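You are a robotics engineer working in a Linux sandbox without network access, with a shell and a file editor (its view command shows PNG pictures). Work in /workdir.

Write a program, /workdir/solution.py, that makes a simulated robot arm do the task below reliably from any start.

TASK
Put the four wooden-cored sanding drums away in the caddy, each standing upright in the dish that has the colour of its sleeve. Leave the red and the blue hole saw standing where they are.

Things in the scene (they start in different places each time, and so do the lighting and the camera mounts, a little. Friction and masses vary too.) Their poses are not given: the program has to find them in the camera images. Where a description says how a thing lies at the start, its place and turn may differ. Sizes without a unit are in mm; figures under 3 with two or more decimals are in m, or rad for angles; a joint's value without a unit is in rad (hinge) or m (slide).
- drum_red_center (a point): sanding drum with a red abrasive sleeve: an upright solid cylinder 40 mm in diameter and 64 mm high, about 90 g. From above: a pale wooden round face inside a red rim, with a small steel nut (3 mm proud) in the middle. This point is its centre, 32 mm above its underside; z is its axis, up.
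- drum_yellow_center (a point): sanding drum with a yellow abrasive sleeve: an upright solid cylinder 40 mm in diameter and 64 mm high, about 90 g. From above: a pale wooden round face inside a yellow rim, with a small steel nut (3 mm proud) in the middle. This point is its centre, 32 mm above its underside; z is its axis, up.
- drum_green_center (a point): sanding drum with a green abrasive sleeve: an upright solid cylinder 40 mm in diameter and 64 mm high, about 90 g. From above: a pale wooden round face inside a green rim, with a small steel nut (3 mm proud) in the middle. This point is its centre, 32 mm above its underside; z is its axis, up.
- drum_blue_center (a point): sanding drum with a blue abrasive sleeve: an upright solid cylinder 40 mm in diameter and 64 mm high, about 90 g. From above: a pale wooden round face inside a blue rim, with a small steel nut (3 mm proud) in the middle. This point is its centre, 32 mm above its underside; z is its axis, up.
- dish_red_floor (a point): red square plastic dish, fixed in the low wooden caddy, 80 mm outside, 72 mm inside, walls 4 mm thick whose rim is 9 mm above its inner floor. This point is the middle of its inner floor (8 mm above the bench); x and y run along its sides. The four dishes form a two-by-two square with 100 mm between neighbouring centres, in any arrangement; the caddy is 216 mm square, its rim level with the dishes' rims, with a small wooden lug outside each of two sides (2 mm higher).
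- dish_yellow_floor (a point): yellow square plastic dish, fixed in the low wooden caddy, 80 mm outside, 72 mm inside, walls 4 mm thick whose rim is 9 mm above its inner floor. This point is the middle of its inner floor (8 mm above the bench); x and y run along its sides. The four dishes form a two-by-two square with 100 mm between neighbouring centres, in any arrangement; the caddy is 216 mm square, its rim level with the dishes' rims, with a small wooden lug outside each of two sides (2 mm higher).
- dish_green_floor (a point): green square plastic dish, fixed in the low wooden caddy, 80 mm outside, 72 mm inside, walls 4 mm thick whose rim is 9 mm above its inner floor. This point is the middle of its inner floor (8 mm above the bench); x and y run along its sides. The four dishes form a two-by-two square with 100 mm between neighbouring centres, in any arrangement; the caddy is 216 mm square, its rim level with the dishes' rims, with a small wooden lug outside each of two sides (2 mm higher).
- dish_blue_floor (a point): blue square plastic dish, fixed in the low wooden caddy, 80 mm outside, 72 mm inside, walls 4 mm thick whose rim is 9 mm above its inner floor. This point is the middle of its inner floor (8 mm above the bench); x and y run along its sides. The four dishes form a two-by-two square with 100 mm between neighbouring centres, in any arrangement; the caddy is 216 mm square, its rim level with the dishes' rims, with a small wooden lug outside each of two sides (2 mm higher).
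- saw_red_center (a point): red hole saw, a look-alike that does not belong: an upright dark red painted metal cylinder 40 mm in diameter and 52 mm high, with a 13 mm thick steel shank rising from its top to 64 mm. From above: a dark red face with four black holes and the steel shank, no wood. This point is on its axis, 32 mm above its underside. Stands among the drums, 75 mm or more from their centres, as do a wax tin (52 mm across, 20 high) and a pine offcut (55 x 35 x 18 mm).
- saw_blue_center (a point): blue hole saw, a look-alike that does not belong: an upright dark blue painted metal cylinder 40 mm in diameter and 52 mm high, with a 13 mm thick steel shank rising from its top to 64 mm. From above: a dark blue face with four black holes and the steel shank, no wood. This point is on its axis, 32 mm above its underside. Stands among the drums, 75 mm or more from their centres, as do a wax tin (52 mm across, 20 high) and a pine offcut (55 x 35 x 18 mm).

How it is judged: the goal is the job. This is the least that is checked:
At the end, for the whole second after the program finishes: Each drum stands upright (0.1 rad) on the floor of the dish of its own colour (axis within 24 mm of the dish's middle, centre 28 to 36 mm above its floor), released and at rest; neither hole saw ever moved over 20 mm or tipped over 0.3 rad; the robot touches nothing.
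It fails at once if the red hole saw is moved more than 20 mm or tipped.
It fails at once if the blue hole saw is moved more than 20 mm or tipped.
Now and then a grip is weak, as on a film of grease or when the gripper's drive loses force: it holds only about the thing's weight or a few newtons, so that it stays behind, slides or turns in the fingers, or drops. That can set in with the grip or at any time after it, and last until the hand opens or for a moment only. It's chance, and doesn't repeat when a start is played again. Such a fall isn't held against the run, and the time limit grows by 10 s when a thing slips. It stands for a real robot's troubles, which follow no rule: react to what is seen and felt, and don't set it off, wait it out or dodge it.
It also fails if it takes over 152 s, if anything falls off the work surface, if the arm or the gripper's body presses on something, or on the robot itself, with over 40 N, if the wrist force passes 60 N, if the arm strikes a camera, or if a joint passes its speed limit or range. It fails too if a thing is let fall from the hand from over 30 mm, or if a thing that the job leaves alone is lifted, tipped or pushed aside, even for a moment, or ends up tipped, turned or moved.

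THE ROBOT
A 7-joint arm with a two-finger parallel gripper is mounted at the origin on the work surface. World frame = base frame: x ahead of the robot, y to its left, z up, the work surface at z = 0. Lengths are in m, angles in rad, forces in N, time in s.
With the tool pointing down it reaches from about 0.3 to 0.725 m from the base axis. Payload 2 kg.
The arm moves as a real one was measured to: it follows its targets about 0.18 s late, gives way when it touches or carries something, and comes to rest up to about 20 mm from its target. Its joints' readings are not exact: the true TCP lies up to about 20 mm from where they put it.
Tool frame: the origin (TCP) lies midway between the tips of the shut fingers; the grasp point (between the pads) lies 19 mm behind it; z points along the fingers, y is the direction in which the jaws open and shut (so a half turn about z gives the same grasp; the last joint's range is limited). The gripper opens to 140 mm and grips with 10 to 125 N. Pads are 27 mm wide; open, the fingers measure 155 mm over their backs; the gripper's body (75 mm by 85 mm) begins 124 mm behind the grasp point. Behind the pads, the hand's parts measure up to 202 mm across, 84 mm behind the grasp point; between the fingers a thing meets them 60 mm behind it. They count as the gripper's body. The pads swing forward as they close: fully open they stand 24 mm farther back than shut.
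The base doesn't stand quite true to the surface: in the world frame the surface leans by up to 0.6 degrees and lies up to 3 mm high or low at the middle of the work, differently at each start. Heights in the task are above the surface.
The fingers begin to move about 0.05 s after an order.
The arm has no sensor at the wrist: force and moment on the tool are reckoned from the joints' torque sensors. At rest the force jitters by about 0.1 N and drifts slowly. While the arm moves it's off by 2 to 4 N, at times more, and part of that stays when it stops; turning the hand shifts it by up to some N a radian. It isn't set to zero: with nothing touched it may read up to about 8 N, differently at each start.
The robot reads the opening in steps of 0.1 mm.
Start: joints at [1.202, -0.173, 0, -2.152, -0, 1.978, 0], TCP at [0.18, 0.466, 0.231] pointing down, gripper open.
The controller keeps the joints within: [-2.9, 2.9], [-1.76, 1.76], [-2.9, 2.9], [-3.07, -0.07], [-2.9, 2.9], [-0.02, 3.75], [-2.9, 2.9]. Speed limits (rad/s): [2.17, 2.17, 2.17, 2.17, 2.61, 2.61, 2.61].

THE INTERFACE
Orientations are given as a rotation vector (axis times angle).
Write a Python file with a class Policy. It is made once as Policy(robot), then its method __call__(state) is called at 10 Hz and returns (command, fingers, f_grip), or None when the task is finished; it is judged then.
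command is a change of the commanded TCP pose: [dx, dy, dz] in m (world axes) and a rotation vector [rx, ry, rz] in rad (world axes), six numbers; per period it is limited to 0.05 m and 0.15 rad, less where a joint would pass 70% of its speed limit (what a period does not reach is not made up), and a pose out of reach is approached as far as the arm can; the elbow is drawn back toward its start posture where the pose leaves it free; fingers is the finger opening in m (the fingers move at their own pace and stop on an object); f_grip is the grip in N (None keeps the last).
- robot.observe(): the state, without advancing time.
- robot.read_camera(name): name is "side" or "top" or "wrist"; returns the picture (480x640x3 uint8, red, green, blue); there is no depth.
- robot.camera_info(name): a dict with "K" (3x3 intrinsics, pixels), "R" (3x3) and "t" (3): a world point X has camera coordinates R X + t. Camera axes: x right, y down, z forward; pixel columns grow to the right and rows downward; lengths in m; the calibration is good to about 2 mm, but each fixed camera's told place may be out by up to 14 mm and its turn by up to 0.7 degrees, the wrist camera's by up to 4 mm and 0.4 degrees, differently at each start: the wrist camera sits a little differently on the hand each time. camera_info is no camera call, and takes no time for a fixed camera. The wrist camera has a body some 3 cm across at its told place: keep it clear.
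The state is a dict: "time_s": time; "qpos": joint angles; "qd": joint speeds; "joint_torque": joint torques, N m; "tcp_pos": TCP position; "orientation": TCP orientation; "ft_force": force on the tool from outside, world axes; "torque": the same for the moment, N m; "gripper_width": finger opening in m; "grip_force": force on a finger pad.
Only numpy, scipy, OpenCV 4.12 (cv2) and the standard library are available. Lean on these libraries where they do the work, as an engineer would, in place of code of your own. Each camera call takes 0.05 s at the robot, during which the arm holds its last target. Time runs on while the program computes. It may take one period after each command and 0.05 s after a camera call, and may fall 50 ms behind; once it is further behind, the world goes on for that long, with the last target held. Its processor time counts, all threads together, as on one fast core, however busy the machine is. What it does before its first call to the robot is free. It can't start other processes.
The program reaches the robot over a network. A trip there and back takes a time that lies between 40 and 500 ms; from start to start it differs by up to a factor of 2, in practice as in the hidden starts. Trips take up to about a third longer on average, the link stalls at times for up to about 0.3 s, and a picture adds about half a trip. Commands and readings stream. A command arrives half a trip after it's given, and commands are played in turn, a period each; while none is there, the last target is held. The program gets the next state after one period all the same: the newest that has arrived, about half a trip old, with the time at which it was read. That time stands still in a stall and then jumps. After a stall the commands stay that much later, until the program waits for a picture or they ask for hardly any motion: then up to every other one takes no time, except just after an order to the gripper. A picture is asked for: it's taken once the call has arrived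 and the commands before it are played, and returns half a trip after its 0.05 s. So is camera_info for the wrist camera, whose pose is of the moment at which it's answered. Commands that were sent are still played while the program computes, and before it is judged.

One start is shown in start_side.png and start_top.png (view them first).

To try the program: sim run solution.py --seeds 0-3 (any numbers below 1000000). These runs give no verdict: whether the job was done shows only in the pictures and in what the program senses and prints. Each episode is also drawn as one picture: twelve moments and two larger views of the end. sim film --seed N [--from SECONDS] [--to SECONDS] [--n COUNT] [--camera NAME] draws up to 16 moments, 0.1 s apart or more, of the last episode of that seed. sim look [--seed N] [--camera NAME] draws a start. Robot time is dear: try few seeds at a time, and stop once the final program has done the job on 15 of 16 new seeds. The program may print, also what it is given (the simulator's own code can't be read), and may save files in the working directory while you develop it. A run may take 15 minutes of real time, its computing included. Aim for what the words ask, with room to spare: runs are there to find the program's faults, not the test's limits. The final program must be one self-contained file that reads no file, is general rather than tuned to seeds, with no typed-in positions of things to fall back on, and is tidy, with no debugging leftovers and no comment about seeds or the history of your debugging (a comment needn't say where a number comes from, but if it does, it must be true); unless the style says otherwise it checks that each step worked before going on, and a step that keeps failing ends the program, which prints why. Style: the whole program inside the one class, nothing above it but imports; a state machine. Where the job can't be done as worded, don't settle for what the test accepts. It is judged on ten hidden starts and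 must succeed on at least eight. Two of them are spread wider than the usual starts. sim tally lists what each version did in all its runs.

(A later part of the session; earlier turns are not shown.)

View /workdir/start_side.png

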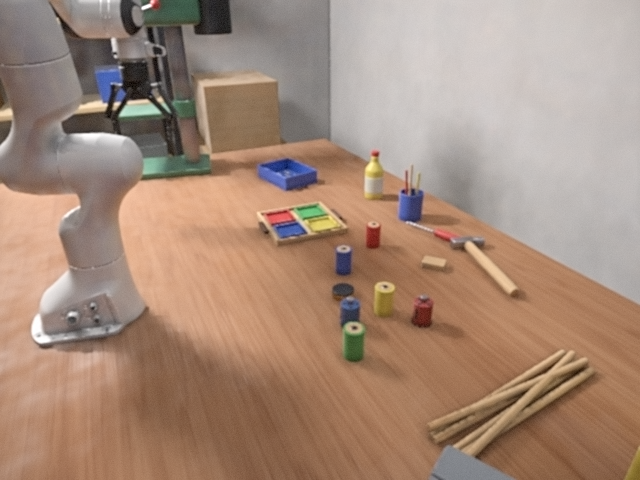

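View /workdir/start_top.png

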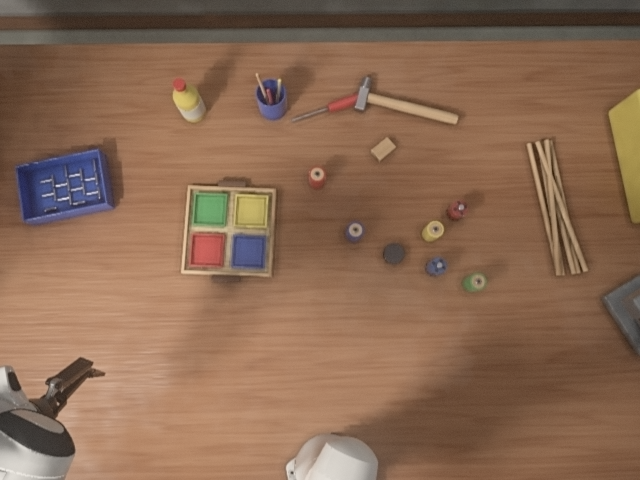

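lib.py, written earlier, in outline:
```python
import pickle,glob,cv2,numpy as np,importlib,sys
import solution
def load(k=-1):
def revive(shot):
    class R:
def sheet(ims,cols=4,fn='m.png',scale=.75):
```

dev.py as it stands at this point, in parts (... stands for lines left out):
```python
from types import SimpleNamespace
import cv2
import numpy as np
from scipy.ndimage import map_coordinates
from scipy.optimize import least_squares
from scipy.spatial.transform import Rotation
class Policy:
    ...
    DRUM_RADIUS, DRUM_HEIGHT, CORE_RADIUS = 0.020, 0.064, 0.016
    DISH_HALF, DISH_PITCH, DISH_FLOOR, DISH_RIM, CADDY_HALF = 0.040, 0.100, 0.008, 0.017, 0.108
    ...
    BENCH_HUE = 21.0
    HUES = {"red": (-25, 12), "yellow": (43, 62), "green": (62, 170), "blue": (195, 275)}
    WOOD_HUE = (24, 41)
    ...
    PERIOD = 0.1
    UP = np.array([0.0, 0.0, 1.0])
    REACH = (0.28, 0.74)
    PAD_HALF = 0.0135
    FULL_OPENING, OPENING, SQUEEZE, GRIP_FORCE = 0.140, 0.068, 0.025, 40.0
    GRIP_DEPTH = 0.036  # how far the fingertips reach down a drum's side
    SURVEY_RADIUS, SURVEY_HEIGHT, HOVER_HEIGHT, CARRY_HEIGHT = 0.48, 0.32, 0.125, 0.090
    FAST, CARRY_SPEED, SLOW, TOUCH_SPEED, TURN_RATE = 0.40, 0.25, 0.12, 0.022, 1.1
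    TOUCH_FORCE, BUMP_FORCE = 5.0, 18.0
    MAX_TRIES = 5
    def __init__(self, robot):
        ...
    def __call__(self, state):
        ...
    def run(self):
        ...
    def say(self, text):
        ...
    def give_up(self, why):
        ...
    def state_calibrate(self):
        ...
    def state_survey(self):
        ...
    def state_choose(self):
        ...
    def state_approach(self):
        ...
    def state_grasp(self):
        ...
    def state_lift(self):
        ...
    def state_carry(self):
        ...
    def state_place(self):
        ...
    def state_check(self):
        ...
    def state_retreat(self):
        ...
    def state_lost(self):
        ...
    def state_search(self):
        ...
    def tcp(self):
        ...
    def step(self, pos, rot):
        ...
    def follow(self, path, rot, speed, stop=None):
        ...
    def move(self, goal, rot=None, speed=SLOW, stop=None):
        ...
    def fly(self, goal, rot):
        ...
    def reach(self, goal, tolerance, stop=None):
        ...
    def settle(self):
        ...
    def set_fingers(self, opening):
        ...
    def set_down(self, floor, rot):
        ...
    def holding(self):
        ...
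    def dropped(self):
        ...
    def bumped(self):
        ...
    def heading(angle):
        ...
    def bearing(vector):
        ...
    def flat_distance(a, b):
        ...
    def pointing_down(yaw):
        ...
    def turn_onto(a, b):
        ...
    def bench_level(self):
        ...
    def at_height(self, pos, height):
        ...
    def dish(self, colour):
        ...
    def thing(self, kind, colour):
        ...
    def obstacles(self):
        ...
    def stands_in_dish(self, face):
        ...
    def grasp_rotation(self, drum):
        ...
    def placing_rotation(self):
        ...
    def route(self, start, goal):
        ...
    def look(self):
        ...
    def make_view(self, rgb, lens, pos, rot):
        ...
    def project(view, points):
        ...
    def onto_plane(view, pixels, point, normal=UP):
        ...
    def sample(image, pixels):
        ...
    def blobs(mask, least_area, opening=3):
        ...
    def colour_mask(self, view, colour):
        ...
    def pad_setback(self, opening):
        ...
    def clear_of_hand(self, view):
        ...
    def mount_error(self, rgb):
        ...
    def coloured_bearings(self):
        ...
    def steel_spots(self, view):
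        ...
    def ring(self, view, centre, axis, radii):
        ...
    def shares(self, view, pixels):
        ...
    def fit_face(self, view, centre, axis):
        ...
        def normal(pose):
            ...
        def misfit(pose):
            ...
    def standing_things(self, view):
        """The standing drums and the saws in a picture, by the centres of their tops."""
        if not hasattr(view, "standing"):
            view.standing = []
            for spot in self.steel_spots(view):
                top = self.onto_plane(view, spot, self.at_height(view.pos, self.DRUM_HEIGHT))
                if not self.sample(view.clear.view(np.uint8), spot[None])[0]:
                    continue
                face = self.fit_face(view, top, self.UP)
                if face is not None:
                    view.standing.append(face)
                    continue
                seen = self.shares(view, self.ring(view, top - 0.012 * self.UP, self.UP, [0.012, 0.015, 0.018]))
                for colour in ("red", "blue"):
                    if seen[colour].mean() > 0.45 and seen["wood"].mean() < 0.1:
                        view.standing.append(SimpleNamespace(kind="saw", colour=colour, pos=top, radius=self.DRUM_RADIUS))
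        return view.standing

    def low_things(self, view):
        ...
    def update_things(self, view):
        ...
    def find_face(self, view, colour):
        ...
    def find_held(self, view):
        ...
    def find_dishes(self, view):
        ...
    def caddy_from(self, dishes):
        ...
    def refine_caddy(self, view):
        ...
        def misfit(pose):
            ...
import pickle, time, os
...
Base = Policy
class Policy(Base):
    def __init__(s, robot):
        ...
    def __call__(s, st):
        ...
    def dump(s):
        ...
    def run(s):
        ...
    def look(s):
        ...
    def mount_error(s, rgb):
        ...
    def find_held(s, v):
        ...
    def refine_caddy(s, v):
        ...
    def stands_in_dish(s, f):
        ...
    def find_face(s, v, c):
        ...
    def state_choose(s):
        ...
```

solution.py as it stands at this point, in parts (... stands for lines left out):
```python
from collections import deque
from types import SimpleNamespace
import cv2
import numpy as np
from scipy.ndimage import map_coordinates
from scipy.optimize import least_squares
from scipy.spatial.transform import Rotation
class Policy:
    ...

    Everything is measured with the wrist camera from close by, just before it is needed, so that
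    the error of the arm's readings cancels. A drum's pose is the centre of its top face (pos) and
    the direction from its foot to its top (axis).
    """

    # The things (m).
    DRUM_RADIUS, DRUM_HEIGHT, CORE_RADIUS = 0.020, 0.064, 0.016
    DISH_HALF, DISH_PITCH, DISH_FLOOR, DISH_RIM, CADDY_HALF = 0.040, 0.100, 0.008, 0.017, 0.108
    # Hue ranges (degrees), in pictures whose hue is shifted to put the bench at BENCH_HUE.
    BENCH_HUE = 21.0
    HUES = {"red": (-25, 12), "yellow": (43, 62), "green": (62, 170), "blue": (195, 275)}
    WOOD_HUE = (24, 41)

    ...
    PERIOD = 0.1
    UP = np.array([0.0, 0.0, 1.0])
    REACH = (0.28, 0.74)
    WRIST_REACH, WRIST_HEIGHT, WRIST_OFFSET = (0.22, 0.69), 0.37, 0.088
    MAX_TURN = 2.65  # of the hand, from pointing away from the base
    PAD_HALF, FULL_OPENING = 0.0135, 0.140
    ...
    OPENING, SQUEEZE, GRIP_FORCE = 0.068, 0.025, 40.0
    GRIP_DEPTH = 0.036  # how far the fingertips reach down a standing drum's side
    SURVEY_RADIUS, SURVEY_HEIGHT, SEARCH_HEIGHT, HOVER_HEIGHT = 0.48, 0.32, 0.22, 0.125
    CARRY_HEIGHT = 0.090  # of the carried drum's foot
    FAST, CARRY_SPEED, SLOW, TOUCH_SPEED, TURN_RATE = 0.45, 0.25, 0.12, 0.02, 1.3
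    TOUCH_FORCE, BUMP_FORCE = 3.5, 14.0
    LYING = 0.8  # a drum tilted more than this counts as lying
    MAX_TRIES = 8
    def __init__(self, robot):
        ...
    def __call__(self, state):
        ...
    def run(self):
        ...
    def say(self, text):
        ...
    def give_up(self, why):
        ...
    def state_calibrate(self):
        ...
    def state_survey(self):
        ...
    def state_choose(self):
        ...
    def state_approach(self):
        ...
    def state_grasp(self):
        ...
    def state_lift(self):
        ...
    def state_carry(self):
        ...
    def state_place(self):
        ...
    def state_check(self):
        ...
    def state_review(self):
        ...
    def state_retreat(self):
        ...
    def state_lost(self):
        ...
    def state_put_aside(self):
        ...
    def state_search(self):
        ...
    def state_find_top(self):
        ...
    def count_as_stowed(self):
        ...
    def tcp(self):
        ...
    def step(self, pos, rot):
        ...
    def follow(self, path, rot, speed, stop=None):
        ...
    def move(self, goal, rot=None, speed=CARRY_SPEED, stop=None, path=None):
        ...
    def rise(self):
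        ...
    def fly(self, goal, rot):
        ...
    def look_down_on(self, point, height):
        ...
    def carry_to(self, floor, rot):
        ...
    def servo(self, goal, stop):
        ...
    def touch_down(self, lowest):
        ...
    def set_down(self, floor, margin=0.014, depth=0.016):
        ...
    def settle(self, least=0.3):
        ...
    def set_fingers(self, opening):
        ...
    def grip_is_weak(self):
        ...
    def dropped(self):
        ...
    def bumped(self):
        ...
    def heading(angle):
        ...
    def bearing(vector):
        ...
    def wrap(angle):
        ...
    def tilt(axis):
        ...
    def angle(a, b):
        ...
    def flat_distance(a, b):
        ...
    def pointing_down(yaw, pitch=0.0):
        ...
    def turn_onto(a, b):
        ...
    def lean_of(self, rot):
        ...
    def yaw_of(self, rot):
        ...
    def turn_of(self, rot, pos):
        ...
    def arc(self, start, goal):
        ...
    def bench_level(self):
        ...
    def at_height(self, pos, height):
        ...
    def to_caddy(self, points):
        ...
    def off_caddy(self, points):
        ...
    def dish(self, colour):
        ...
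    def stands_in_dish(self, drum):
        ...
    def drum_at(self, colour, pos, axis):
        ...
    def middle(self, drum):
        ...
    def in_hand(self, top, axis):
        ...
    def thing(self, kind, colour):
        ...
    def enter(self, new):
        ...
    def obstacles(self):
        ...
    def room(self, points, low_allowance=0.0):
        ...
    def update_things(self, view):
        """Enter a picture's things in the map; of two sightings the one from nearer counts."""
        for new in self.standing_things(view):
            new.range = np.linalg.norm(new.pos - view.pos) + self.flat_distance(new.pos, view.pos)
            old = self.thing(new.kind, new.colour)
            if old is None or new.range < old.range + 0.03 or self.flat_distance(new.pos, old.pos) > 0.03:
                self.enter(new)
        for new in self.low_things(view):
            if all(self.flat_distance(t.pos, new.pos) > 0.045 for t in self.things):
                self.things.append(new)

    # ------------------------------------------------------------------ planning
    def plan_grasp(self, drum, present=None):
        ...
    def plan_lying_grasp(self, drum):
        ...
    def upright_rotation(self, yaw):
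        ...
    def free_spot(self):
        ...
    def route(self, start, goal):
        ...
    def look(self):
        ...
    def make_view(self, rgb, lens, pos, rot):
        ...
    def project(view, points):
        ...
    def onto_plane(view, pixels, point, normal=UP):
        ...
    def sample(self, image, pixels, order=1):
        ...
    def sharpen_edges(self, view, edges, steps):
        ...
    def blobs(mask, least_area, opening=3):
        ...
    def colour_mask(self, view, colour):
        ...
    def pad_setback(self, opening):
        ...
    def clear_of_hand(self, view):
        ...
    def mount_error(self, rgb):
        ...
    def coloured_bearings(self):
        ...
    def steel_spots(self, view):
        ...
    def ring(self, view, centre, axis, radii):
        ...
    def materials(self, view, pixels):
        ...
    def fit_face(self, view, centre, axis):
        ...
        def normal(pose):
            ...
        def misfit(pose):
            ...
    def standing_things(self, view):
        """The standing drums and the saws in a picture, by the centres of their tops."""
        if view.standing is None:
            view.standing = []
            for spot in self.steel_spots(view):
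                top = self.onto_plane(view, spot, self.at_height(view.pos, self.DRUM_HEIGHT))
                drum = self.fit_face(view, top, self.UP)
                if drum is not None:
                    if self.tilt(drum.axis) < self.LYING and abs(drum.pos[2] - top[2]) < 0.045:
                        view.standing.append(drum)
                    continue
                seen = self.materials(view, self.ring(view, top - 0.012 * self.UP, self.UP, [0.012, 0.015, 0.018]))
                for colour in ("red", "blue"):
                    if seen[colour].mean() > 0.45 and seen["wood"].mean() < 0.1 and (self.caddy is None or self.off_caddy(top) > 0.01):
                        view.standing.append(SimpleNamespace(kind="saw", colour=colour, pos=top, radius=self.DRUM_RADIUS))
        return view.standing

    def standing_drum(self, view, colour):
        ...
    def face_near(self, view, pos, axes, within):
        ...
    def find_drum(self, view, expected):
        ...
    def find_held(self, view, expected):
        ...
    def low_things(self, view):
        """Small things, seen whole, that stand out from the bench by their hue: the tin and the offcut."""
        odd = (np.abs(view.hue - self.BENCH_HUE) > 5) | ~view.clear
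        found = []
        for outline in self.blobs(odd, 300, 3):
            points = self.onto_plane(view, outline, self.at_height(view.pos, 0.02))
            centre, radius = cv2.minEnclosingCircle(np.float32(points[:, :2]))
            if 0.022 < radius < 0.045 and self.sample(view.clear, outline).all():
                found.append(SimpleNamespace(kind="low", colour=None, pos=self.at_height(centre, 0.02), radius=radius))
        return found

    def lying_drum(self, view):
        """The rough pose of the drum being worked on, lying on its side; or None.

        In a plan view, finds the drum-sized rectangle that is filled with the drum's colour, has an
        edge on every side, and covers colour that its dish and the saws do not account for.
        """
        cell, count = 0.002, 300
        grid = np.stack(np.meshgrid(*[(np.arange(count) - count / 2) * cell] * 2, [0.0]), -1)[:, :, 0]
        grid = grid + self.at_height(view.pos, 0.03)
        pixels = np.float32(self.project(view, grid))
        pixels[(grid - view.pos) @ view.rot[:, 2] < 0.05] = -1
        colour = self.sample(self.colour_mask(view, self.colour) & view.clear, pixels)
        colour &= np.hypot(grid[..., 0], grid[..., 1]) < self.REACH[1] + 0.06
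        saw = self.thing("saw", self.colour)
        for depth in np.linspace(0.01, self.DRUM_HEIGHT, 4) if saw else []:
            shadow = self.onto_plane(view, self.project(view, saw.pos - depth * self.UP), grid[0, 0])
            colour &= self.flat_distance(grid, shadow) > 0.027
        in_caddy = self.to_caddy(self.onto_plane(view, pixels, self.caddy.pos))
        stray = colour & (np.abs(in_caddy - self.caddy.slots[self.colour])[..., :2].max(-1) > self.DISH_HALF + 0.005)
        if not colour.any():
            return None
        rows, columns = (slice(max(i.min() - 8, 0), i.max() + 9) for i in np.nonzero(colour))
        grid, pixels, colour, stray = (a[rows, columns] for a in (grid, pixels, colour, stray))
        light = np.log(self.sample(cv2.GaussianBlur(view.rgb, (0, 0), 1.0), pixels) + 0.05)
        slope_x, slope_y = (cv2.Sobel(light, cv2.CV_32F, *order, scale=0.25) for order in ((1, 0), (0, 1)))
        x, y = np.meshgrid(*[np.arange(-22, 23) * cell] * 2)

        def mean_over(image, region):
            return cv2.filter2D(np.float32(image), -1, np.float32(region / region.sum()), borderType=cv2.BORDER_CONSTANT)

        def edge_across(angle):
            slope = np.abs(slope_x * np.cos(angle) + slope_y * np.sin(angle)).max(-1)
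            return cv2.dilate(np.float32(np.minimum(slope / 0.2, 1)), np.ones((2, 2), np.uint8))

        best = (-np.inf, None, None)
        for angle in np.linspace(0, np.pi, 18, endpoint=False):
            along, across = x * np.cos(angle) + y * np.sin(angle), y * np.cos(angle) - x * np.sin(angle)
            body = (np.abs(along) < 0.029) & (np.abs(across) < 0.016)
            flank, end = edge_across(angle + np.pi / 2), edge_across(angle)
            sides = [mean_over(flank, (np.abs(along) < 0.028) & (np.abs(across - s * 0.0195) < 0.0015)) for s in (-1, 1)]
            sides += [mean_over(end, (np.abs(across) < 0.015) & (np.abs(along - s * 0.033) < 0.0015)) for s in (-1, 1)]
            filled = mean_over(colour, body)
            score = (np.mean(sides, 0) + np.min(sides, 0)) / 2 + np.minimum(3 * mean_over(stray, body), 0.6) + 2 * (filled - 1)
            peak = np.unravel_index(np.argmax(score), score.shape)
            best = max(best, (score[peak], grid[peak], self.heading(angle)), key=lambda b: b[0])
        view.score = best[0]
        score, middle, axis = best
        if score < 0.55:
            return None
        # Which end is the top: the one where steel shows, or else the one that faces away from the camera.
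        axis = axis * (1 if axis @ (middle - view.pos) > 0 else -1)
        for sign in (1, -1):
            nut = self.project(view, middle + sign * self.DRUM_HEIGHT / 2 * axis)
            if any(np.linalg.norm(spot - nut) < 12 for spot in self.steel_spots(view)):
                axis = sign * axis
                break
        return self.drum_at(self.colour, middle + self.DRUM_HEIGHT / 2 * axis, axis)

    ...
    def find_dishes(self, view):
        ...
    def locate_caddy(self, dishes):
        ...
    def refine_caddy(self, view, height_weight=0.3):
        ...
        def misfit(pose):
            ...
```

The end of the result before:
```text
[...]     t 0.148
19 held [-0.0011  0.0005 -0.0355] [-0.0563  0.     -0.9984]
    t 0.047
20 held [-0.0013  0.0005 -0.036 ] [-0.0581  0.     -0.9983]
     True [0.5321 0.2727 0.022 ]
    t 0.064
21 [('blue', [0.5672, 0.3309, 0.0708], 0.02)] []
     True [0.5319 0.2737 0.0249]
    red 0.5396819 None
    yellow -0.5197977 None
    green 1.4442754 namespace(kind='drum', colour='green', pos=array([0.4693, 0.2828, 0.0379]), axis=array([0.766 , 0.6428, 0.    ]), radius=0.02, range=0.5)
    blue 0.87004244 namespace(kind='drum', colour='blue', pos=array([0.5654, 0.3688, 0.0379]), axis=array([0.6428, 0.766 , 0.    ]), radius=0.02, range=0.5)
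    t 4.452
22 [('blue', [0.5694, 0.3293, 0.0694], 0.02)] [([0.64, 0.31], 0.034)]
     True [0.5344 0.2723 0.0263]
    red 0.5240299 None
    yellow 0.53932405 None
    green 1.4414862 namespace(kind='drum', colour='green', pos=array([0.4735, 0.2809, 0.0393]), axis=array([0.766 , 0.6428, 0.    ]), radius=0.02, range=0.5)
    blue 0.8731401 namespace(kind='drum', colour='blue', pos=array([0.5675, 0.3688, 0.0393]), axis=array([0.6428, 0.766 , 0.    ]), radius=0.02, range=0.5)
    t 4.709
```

```bash
cd /workdir; cat > an6.py <<'E'
from lib import *
from scipy.spatial.transform import Rotation
log,sh=load(0)
T=[]
for i in (1,11):
    p,v=revive(sh[i])
    if i==1: p.locate_caddy(p.find_dishes(v)); cad=p.caddy
    else: p.caddy=cad; p.refine_caddy(v,0.01)
    print(cad.pos)
    im=cv2.resize(sh[i]['rgb'][...,::-1],None,fx=3,fy=3,interpolation=cv2.INTER_CUBIC)
    for c,s in cad.slots.items():
      for h in (.04,.036):
        P=cad.pos+Rotation.from_euler('z',cad.yaw).apply(s+h*np.array([[1,1,0],[1,-1,0],[-1,-1,0],[-1,1,0]]))
        cv2.polylines(im,[np.int32(p.project(v,P)*3+1)],True,(0,0,0))
    T.append(im[400:1360,350:1310] if i==1 else im[0:960,300:1260])
sheet(T,2,scale=1)
E
python3 an6.py
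```

View /workdir/m.png

```text
[0.5354 0.2726 0.0294]
[0.5329 0.2712 0.0233]
```

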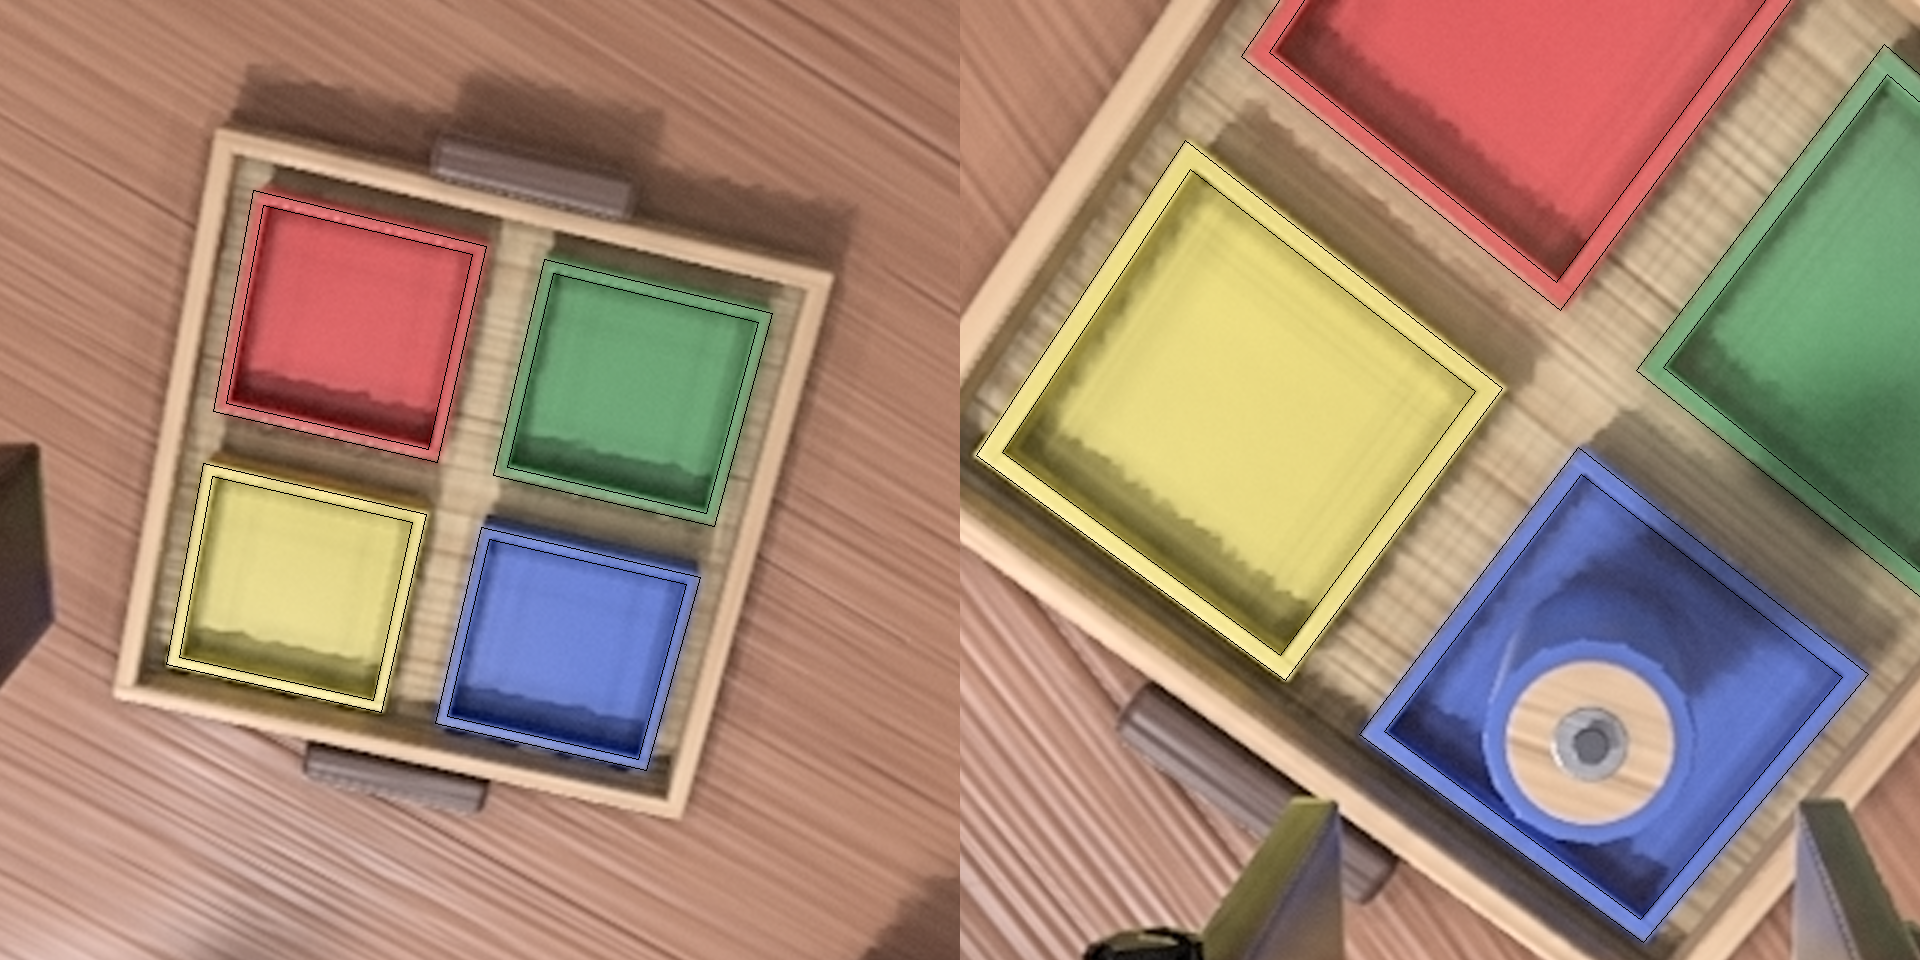

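```bash
cd /workdir; python3 - <<'E'
s=open('solution.py').read()
s=s.replace("0.020, 0.064, 0.016","0.020, 0.064, 0.0155")
s=s.replace('''            if all(self.flat_distance(t.pos, new.pos) > 0.045 for t in self.things):
                self.things.append(new)''','''            if all(self.flat_distance(t.pos, new.pos) > 0.045 for t in self.things):
                self.things.append(new)
        if self.caddy is not None:
            self.things = [t for t in self.things if t.kind == "drum" or self.off_caddy(t.pos) > 0]''')
s=s.replace('''            if 0.022 < radius < 0.045 and self.sample(view.clear, outline).all():''','''            inner = (outline + outline.mean(0)) / 2
            seen = self.materials(view, inner)
            vivid = np.any([seen[c] for c in self.HUES], 0) & (self.sample(view.sat, inner) > 0.3)
            if 0.022 < radius < 0.045 and vivid.mean() < 0.3 and self.sample(view.clear, outline).all():''')
s=s.replace(''' and seen["wood"].mean() < 0.1 and (self.caddy is None or self.off_caddy(top) > 0.01):''',''' and seen["wood"].mean() < 0.1:''')
s=s.replace('''        for new in self.standing_things(view):
            new.range''','''        for new in self.standing_things(view):
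            if new.kind == "saw" and self.caddy is not None and self.off_caddy(new.pos) < 0:
                continue
            new.range''')
s=s.replace('''        in_caddy = self.to_caddy(self.onto''','''        colour = cv2.morphologyEx(colour.view(np.uint8), cv2.MORPH_OPEN, np.ones((5, 5), np.uint8)) > 0
        in_caddy = self.to_caddy(self.onto''')
open('solution.py','w').write(s)
E
cat > mk.sh <<'E'
(cat solution.py; echo; echo "VERBOSE=$1"; cat harness.txt; [ -n "$2" ] && cat $2) > dev.py; true
E
sh mk.sh 1; sim run dev.py --seeds 1-2
```

```text
seed 1: ran (82.21 s, 0.76 s of it while the program computed)
  peaks (forces smoothed over 0.04 s; joint_speed as a share of its limit): {'wrist_N': 5.33, 'joint_speed': 0.39}
  printed:
      [0.0] calibrate None [0.1799 0.4655 0.2295] w 0.1400 f 0.0
    mount err [-0.0023 -0.003   0.0037] trip 0.13 hue 1.8
      [0.5] survey None [0.1799 0.4655 0.2295] w 0.1400 f 0.0
        caddy True [0.533  0.2639 0.0213] [-0.0021 -0.0033  0.0043]
      [8.1] choose None [ 0.409  -0.2593  0.3155] w 0.1400 f 0.0
         low None [0.6524 0.311  0.02  ] 0.035
         low None [0.4301 0.2276 0.02  ] 0.023
         drum blue [ 0.6005 -0.0307  0.0718] 0.020
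         drum red [ 0.5492 -0.151   0.0773] 0.020
         drum green [ 0.5309 -0.0494  0.0703] 0.020
         low None [ 0.7599 -0.1461  0.02  ] 0.032
         saw blue [ 0.5298 -0.4721  0.064 ] 0.020
         saw red [ 0.4234 -0.3664  0.064 ] 0.020
         drum yellow [ 0.4192 -0.1575  0.0683] 0.020
         low None [ 0.6209 -0.3588  0.02  ] 0.027
      [8.3] approach blue [ 0.4084 -0.2602  0.3158] w 0.1400 f 0.0
        face (array([ 0.6   , -0.0253,  0.0699]), array([ 0.0061,  0.004 , -0.0571]), array([-0.0241,  0.0171,  0.9996]))
        face (array([ 0.5994, -0.0243,  0.0695]), array([-0.0022,  0.0015, -0.0168]), array([-0.0177,  0.0209,  0.9996]))
      [12.1] grasp blue [ 0.6015 -0.0257  0.0863] w 0.0680 f 0.0
      [14.4] lift blue [ 0.6    -0.0235  0.0341] w 0.0384 f 39.8
        held (array([-0.0011,  0.0001, -0.0351]), 0.043)
      [15.9] carry blue [ 0.6076 -0.0252  0.1267] w 0.0384 f 39.6
      [18.6] place blue [0.5587 0.3301 0.1186] w 0.0384 f 39.6
        held (array([-0.001 ,  0.0003, -0.0351]), 0.039)
        caddy True [0.5324 0.2705 0.0242] [-0.0006  0.0067  0.0029]
        touch: 0.0150 above lowest, df 5.4
      [23.0] check blue [0.5667 0.3325 0.0401] w 0.0680 f 0.0
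        caddy True [0.5327 0.2705 0.0248] [ 0.0003 -0.      0.0006]
        in dish True [ 0.0049 -0.0032  0.0631] tilt 0.024
      24.5 s: the blue drum stands in its dish
      [24.5] choose blue [0.5759 0.3372 0.1308] w 0.0680 f 0.0
      [24.6] approach green [0.5759 0.3372 0.1308] w 0.0680 f 0.0
        face (array([ 0.5297, -0.0429,  0.0695]), array([ 0.0013,  0.0008, -0.0603]), array([-0.0241,  0.0256,  0.9994]))
        face (array([ 0.5291, -0.0414,  0.0693]), array([ 0.0008,  0.0013, -0.0173]), array([-0.0187,  0.0177,  0.9997]))
      [29.3] grasp green [ 0.5283 -0.0427  0.0866] w 0.0680 f 0.0
      [32.1] lift green [ 0.5294 -0.0409  0.0352] w 0.0383 f 39.8
        held (array([-0.0005,  0.0002, -0.0326]), 0.062)
      [33.6] carry green [ 0.5357 -0.0394  0.13  ] w 0.0383 f 39.6
      [36.4] place green [0.4683 0.3083 0.1225] w 0.0383 f 39.6
        held (array([-0.0006,  0.0003, -0.0331]), 0.05)
        caddy True [0.5305 0.2741 0.0278] [-0.0023  0.0036  0.003 ]
        touch: 0.0103 above lowest, df 5.2
      [41.1] check green [0.4688 0.3062 0.0432] w 0.0679 f 0.0
        caddy True [0.53   0.2746 0.0302] [-0.0005  0.0005  0.0024]
        in dish True [ 0.0046 -0.0012  0.0573] tilt 0.016
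      42.6 s: the green drum stands in its dish
      [42.6] choose green [0.4777 0.3093 0.1339] w 0.0680 f 0.0
      [42.7] approach red [0.4777 0.3093 0.1339] w 0.0680 f 0.0
        face (array([ 0.546 , -0.1476,  0.0713]), array([-0.0042, -0.0008, -0.064 ]), array([-0.0225,  0.0175,  0.9996]))
        face (array([ 0.5456, -0.1461,  0.0709]), array([ 0.0005, -0.0002, -0.0178]), array([-0.0229,  0.0207,  0.9995]))
      [47.4] grasp red [ 0.5452 -0.146   0.0887] w 0.0680 f 0.0
      [50.3] lift red [ 0.5462 -0.1452  0.0364] w 0.0383 f 40.0
        held (array([-0.0008,  0.0001, -0.0331]), 0.062)
      [51.8] carry red [ 0.5526 -0.1439  0.1351] w 0.0383 f 39.8
      [54.5] place red [0.4934 0.2164 0.1286] w 0.0383 f 39.7
        held (array([-0.0008,  0.0002, -0.0334]), 0.044)
        caddy True [0.5288 0.2698 0.0236] [-0.0012 -0.0048 -0.0066]
        touch: 0.0152 above lowest, df 4.7
      [58.9] check red [0.4997 0.2067 0.0441] w 0.0680 f 0.0
        caddy True [0.5287 0.2703 0.0224] [-0.      0.0005 -0.0012]
        in dish True [ 0.0031 -0.0019  0.0663] tilt 0.021
      60.5 s: the red drum stands in its dish
      [60.5] choose red [0.5082 0.2079 0.1303] w 0.0680 f 0.0
      [60.6] approach yellow [0.5082 0.2079 0.1303] w 0.0680 f 0.0
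        face (array([ 0.424 , -0.1483,  0.0707]), array([ 0.0017, -0.001 , -0.0581]), array([ 0.0945, -0.0155,  0.9954]))
        face (array([ 0.4239, -0.146 ,  0.0705]), array([ 0.0008,  0.0025, -0.0169]), array([ 0.085 , -0.0247,  0.9961]))
      [65.0] grasp yellow [ 0.4231 -0.1485  0.0874] w 0.0680 f 0.0
      [67.9] lift yellow [ 0.4248 -0.1458  0.0355] w 0.0383 f 40.0
        held (array([ 0.0005, -0.    , -0.0295]), 0.044)
      [69.3] carry yellow [ 0.4305 -0.1473  0.127 ] w 0.0383 f 39.7
      [72.8] place yellow [0.5868 0.2404 0.1248] w 0.0383 f 39.7
        held (array([ 0.0011,  0.0006, -0.0284]), 0.015)
        caddy True [0.5303 0.2673 0.0211] [ 0.0016 -0.003  -0.0013]
        touch: 0.0128 above lowest, df 4.0
      [77.3] check yellow [0.5946 0.2374 0.044 ] w 0.0679 f 0.0
        caddy True [0.5301 0.267  0.0214] [-0.0002 -0.0002  0.0003]
        in dish True [ 0.0022 -0.0009  0.0671] tilt 0.081
      78.7 s: the yellow drum stands in its dish
      [78.7] choose yellow [0.6029 0.2402 0.128 ] w 0.0680 f 0.0
      [78.9] review yellow [0.6029 0.2402 0.128 ] w 0.0680 f 0.0
        caddy True [0.5344 0.2685 0.0233] [0.0043 0.0014 0.0019]
        in dish True [ 0.003  -0.0022  0.0649] tilt 0.013
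        in dish True [ 0.0011 -0.0013  0.068 ] tilt 0.131
        in dish True [ 0.0027 -0.0001  0.0604] tilt 0.032
        in dish True [ 0.0049 -0.0029  0.0644] tilt 0.035
      80.7 s: all four drums stand in their dishes
    data/run_1799220346.21.pkl
seed 2: ran (17.92 s, 0.16 s of it while the program computed)
  peaks (forces smoothed over 0.04 s; joint_speed as a share of its limit): {'wrist_N': 2.07, 'joint_speed': 0.2}
  printed:
      [0.0] calibrate None [0.1799 0.4655 0.2295] w 0.1400 f 0.0
    mount err [-0.0033  0.0003  0.0025] trip 0.17 hue -2.2
      [0.7] survey None [0.1799 0.4655 0.2295] w 0.1400 f 0.0
      16.5 s: giving up: could not find the yellow dish, yellow drum
    data/run_1799220215.00.pkl
seed 1 drawn, picture: /workdir/pics/film_4_1.png
seed 2 drawn, picture: /workdir/pics/film_4_2.png
2 run
```

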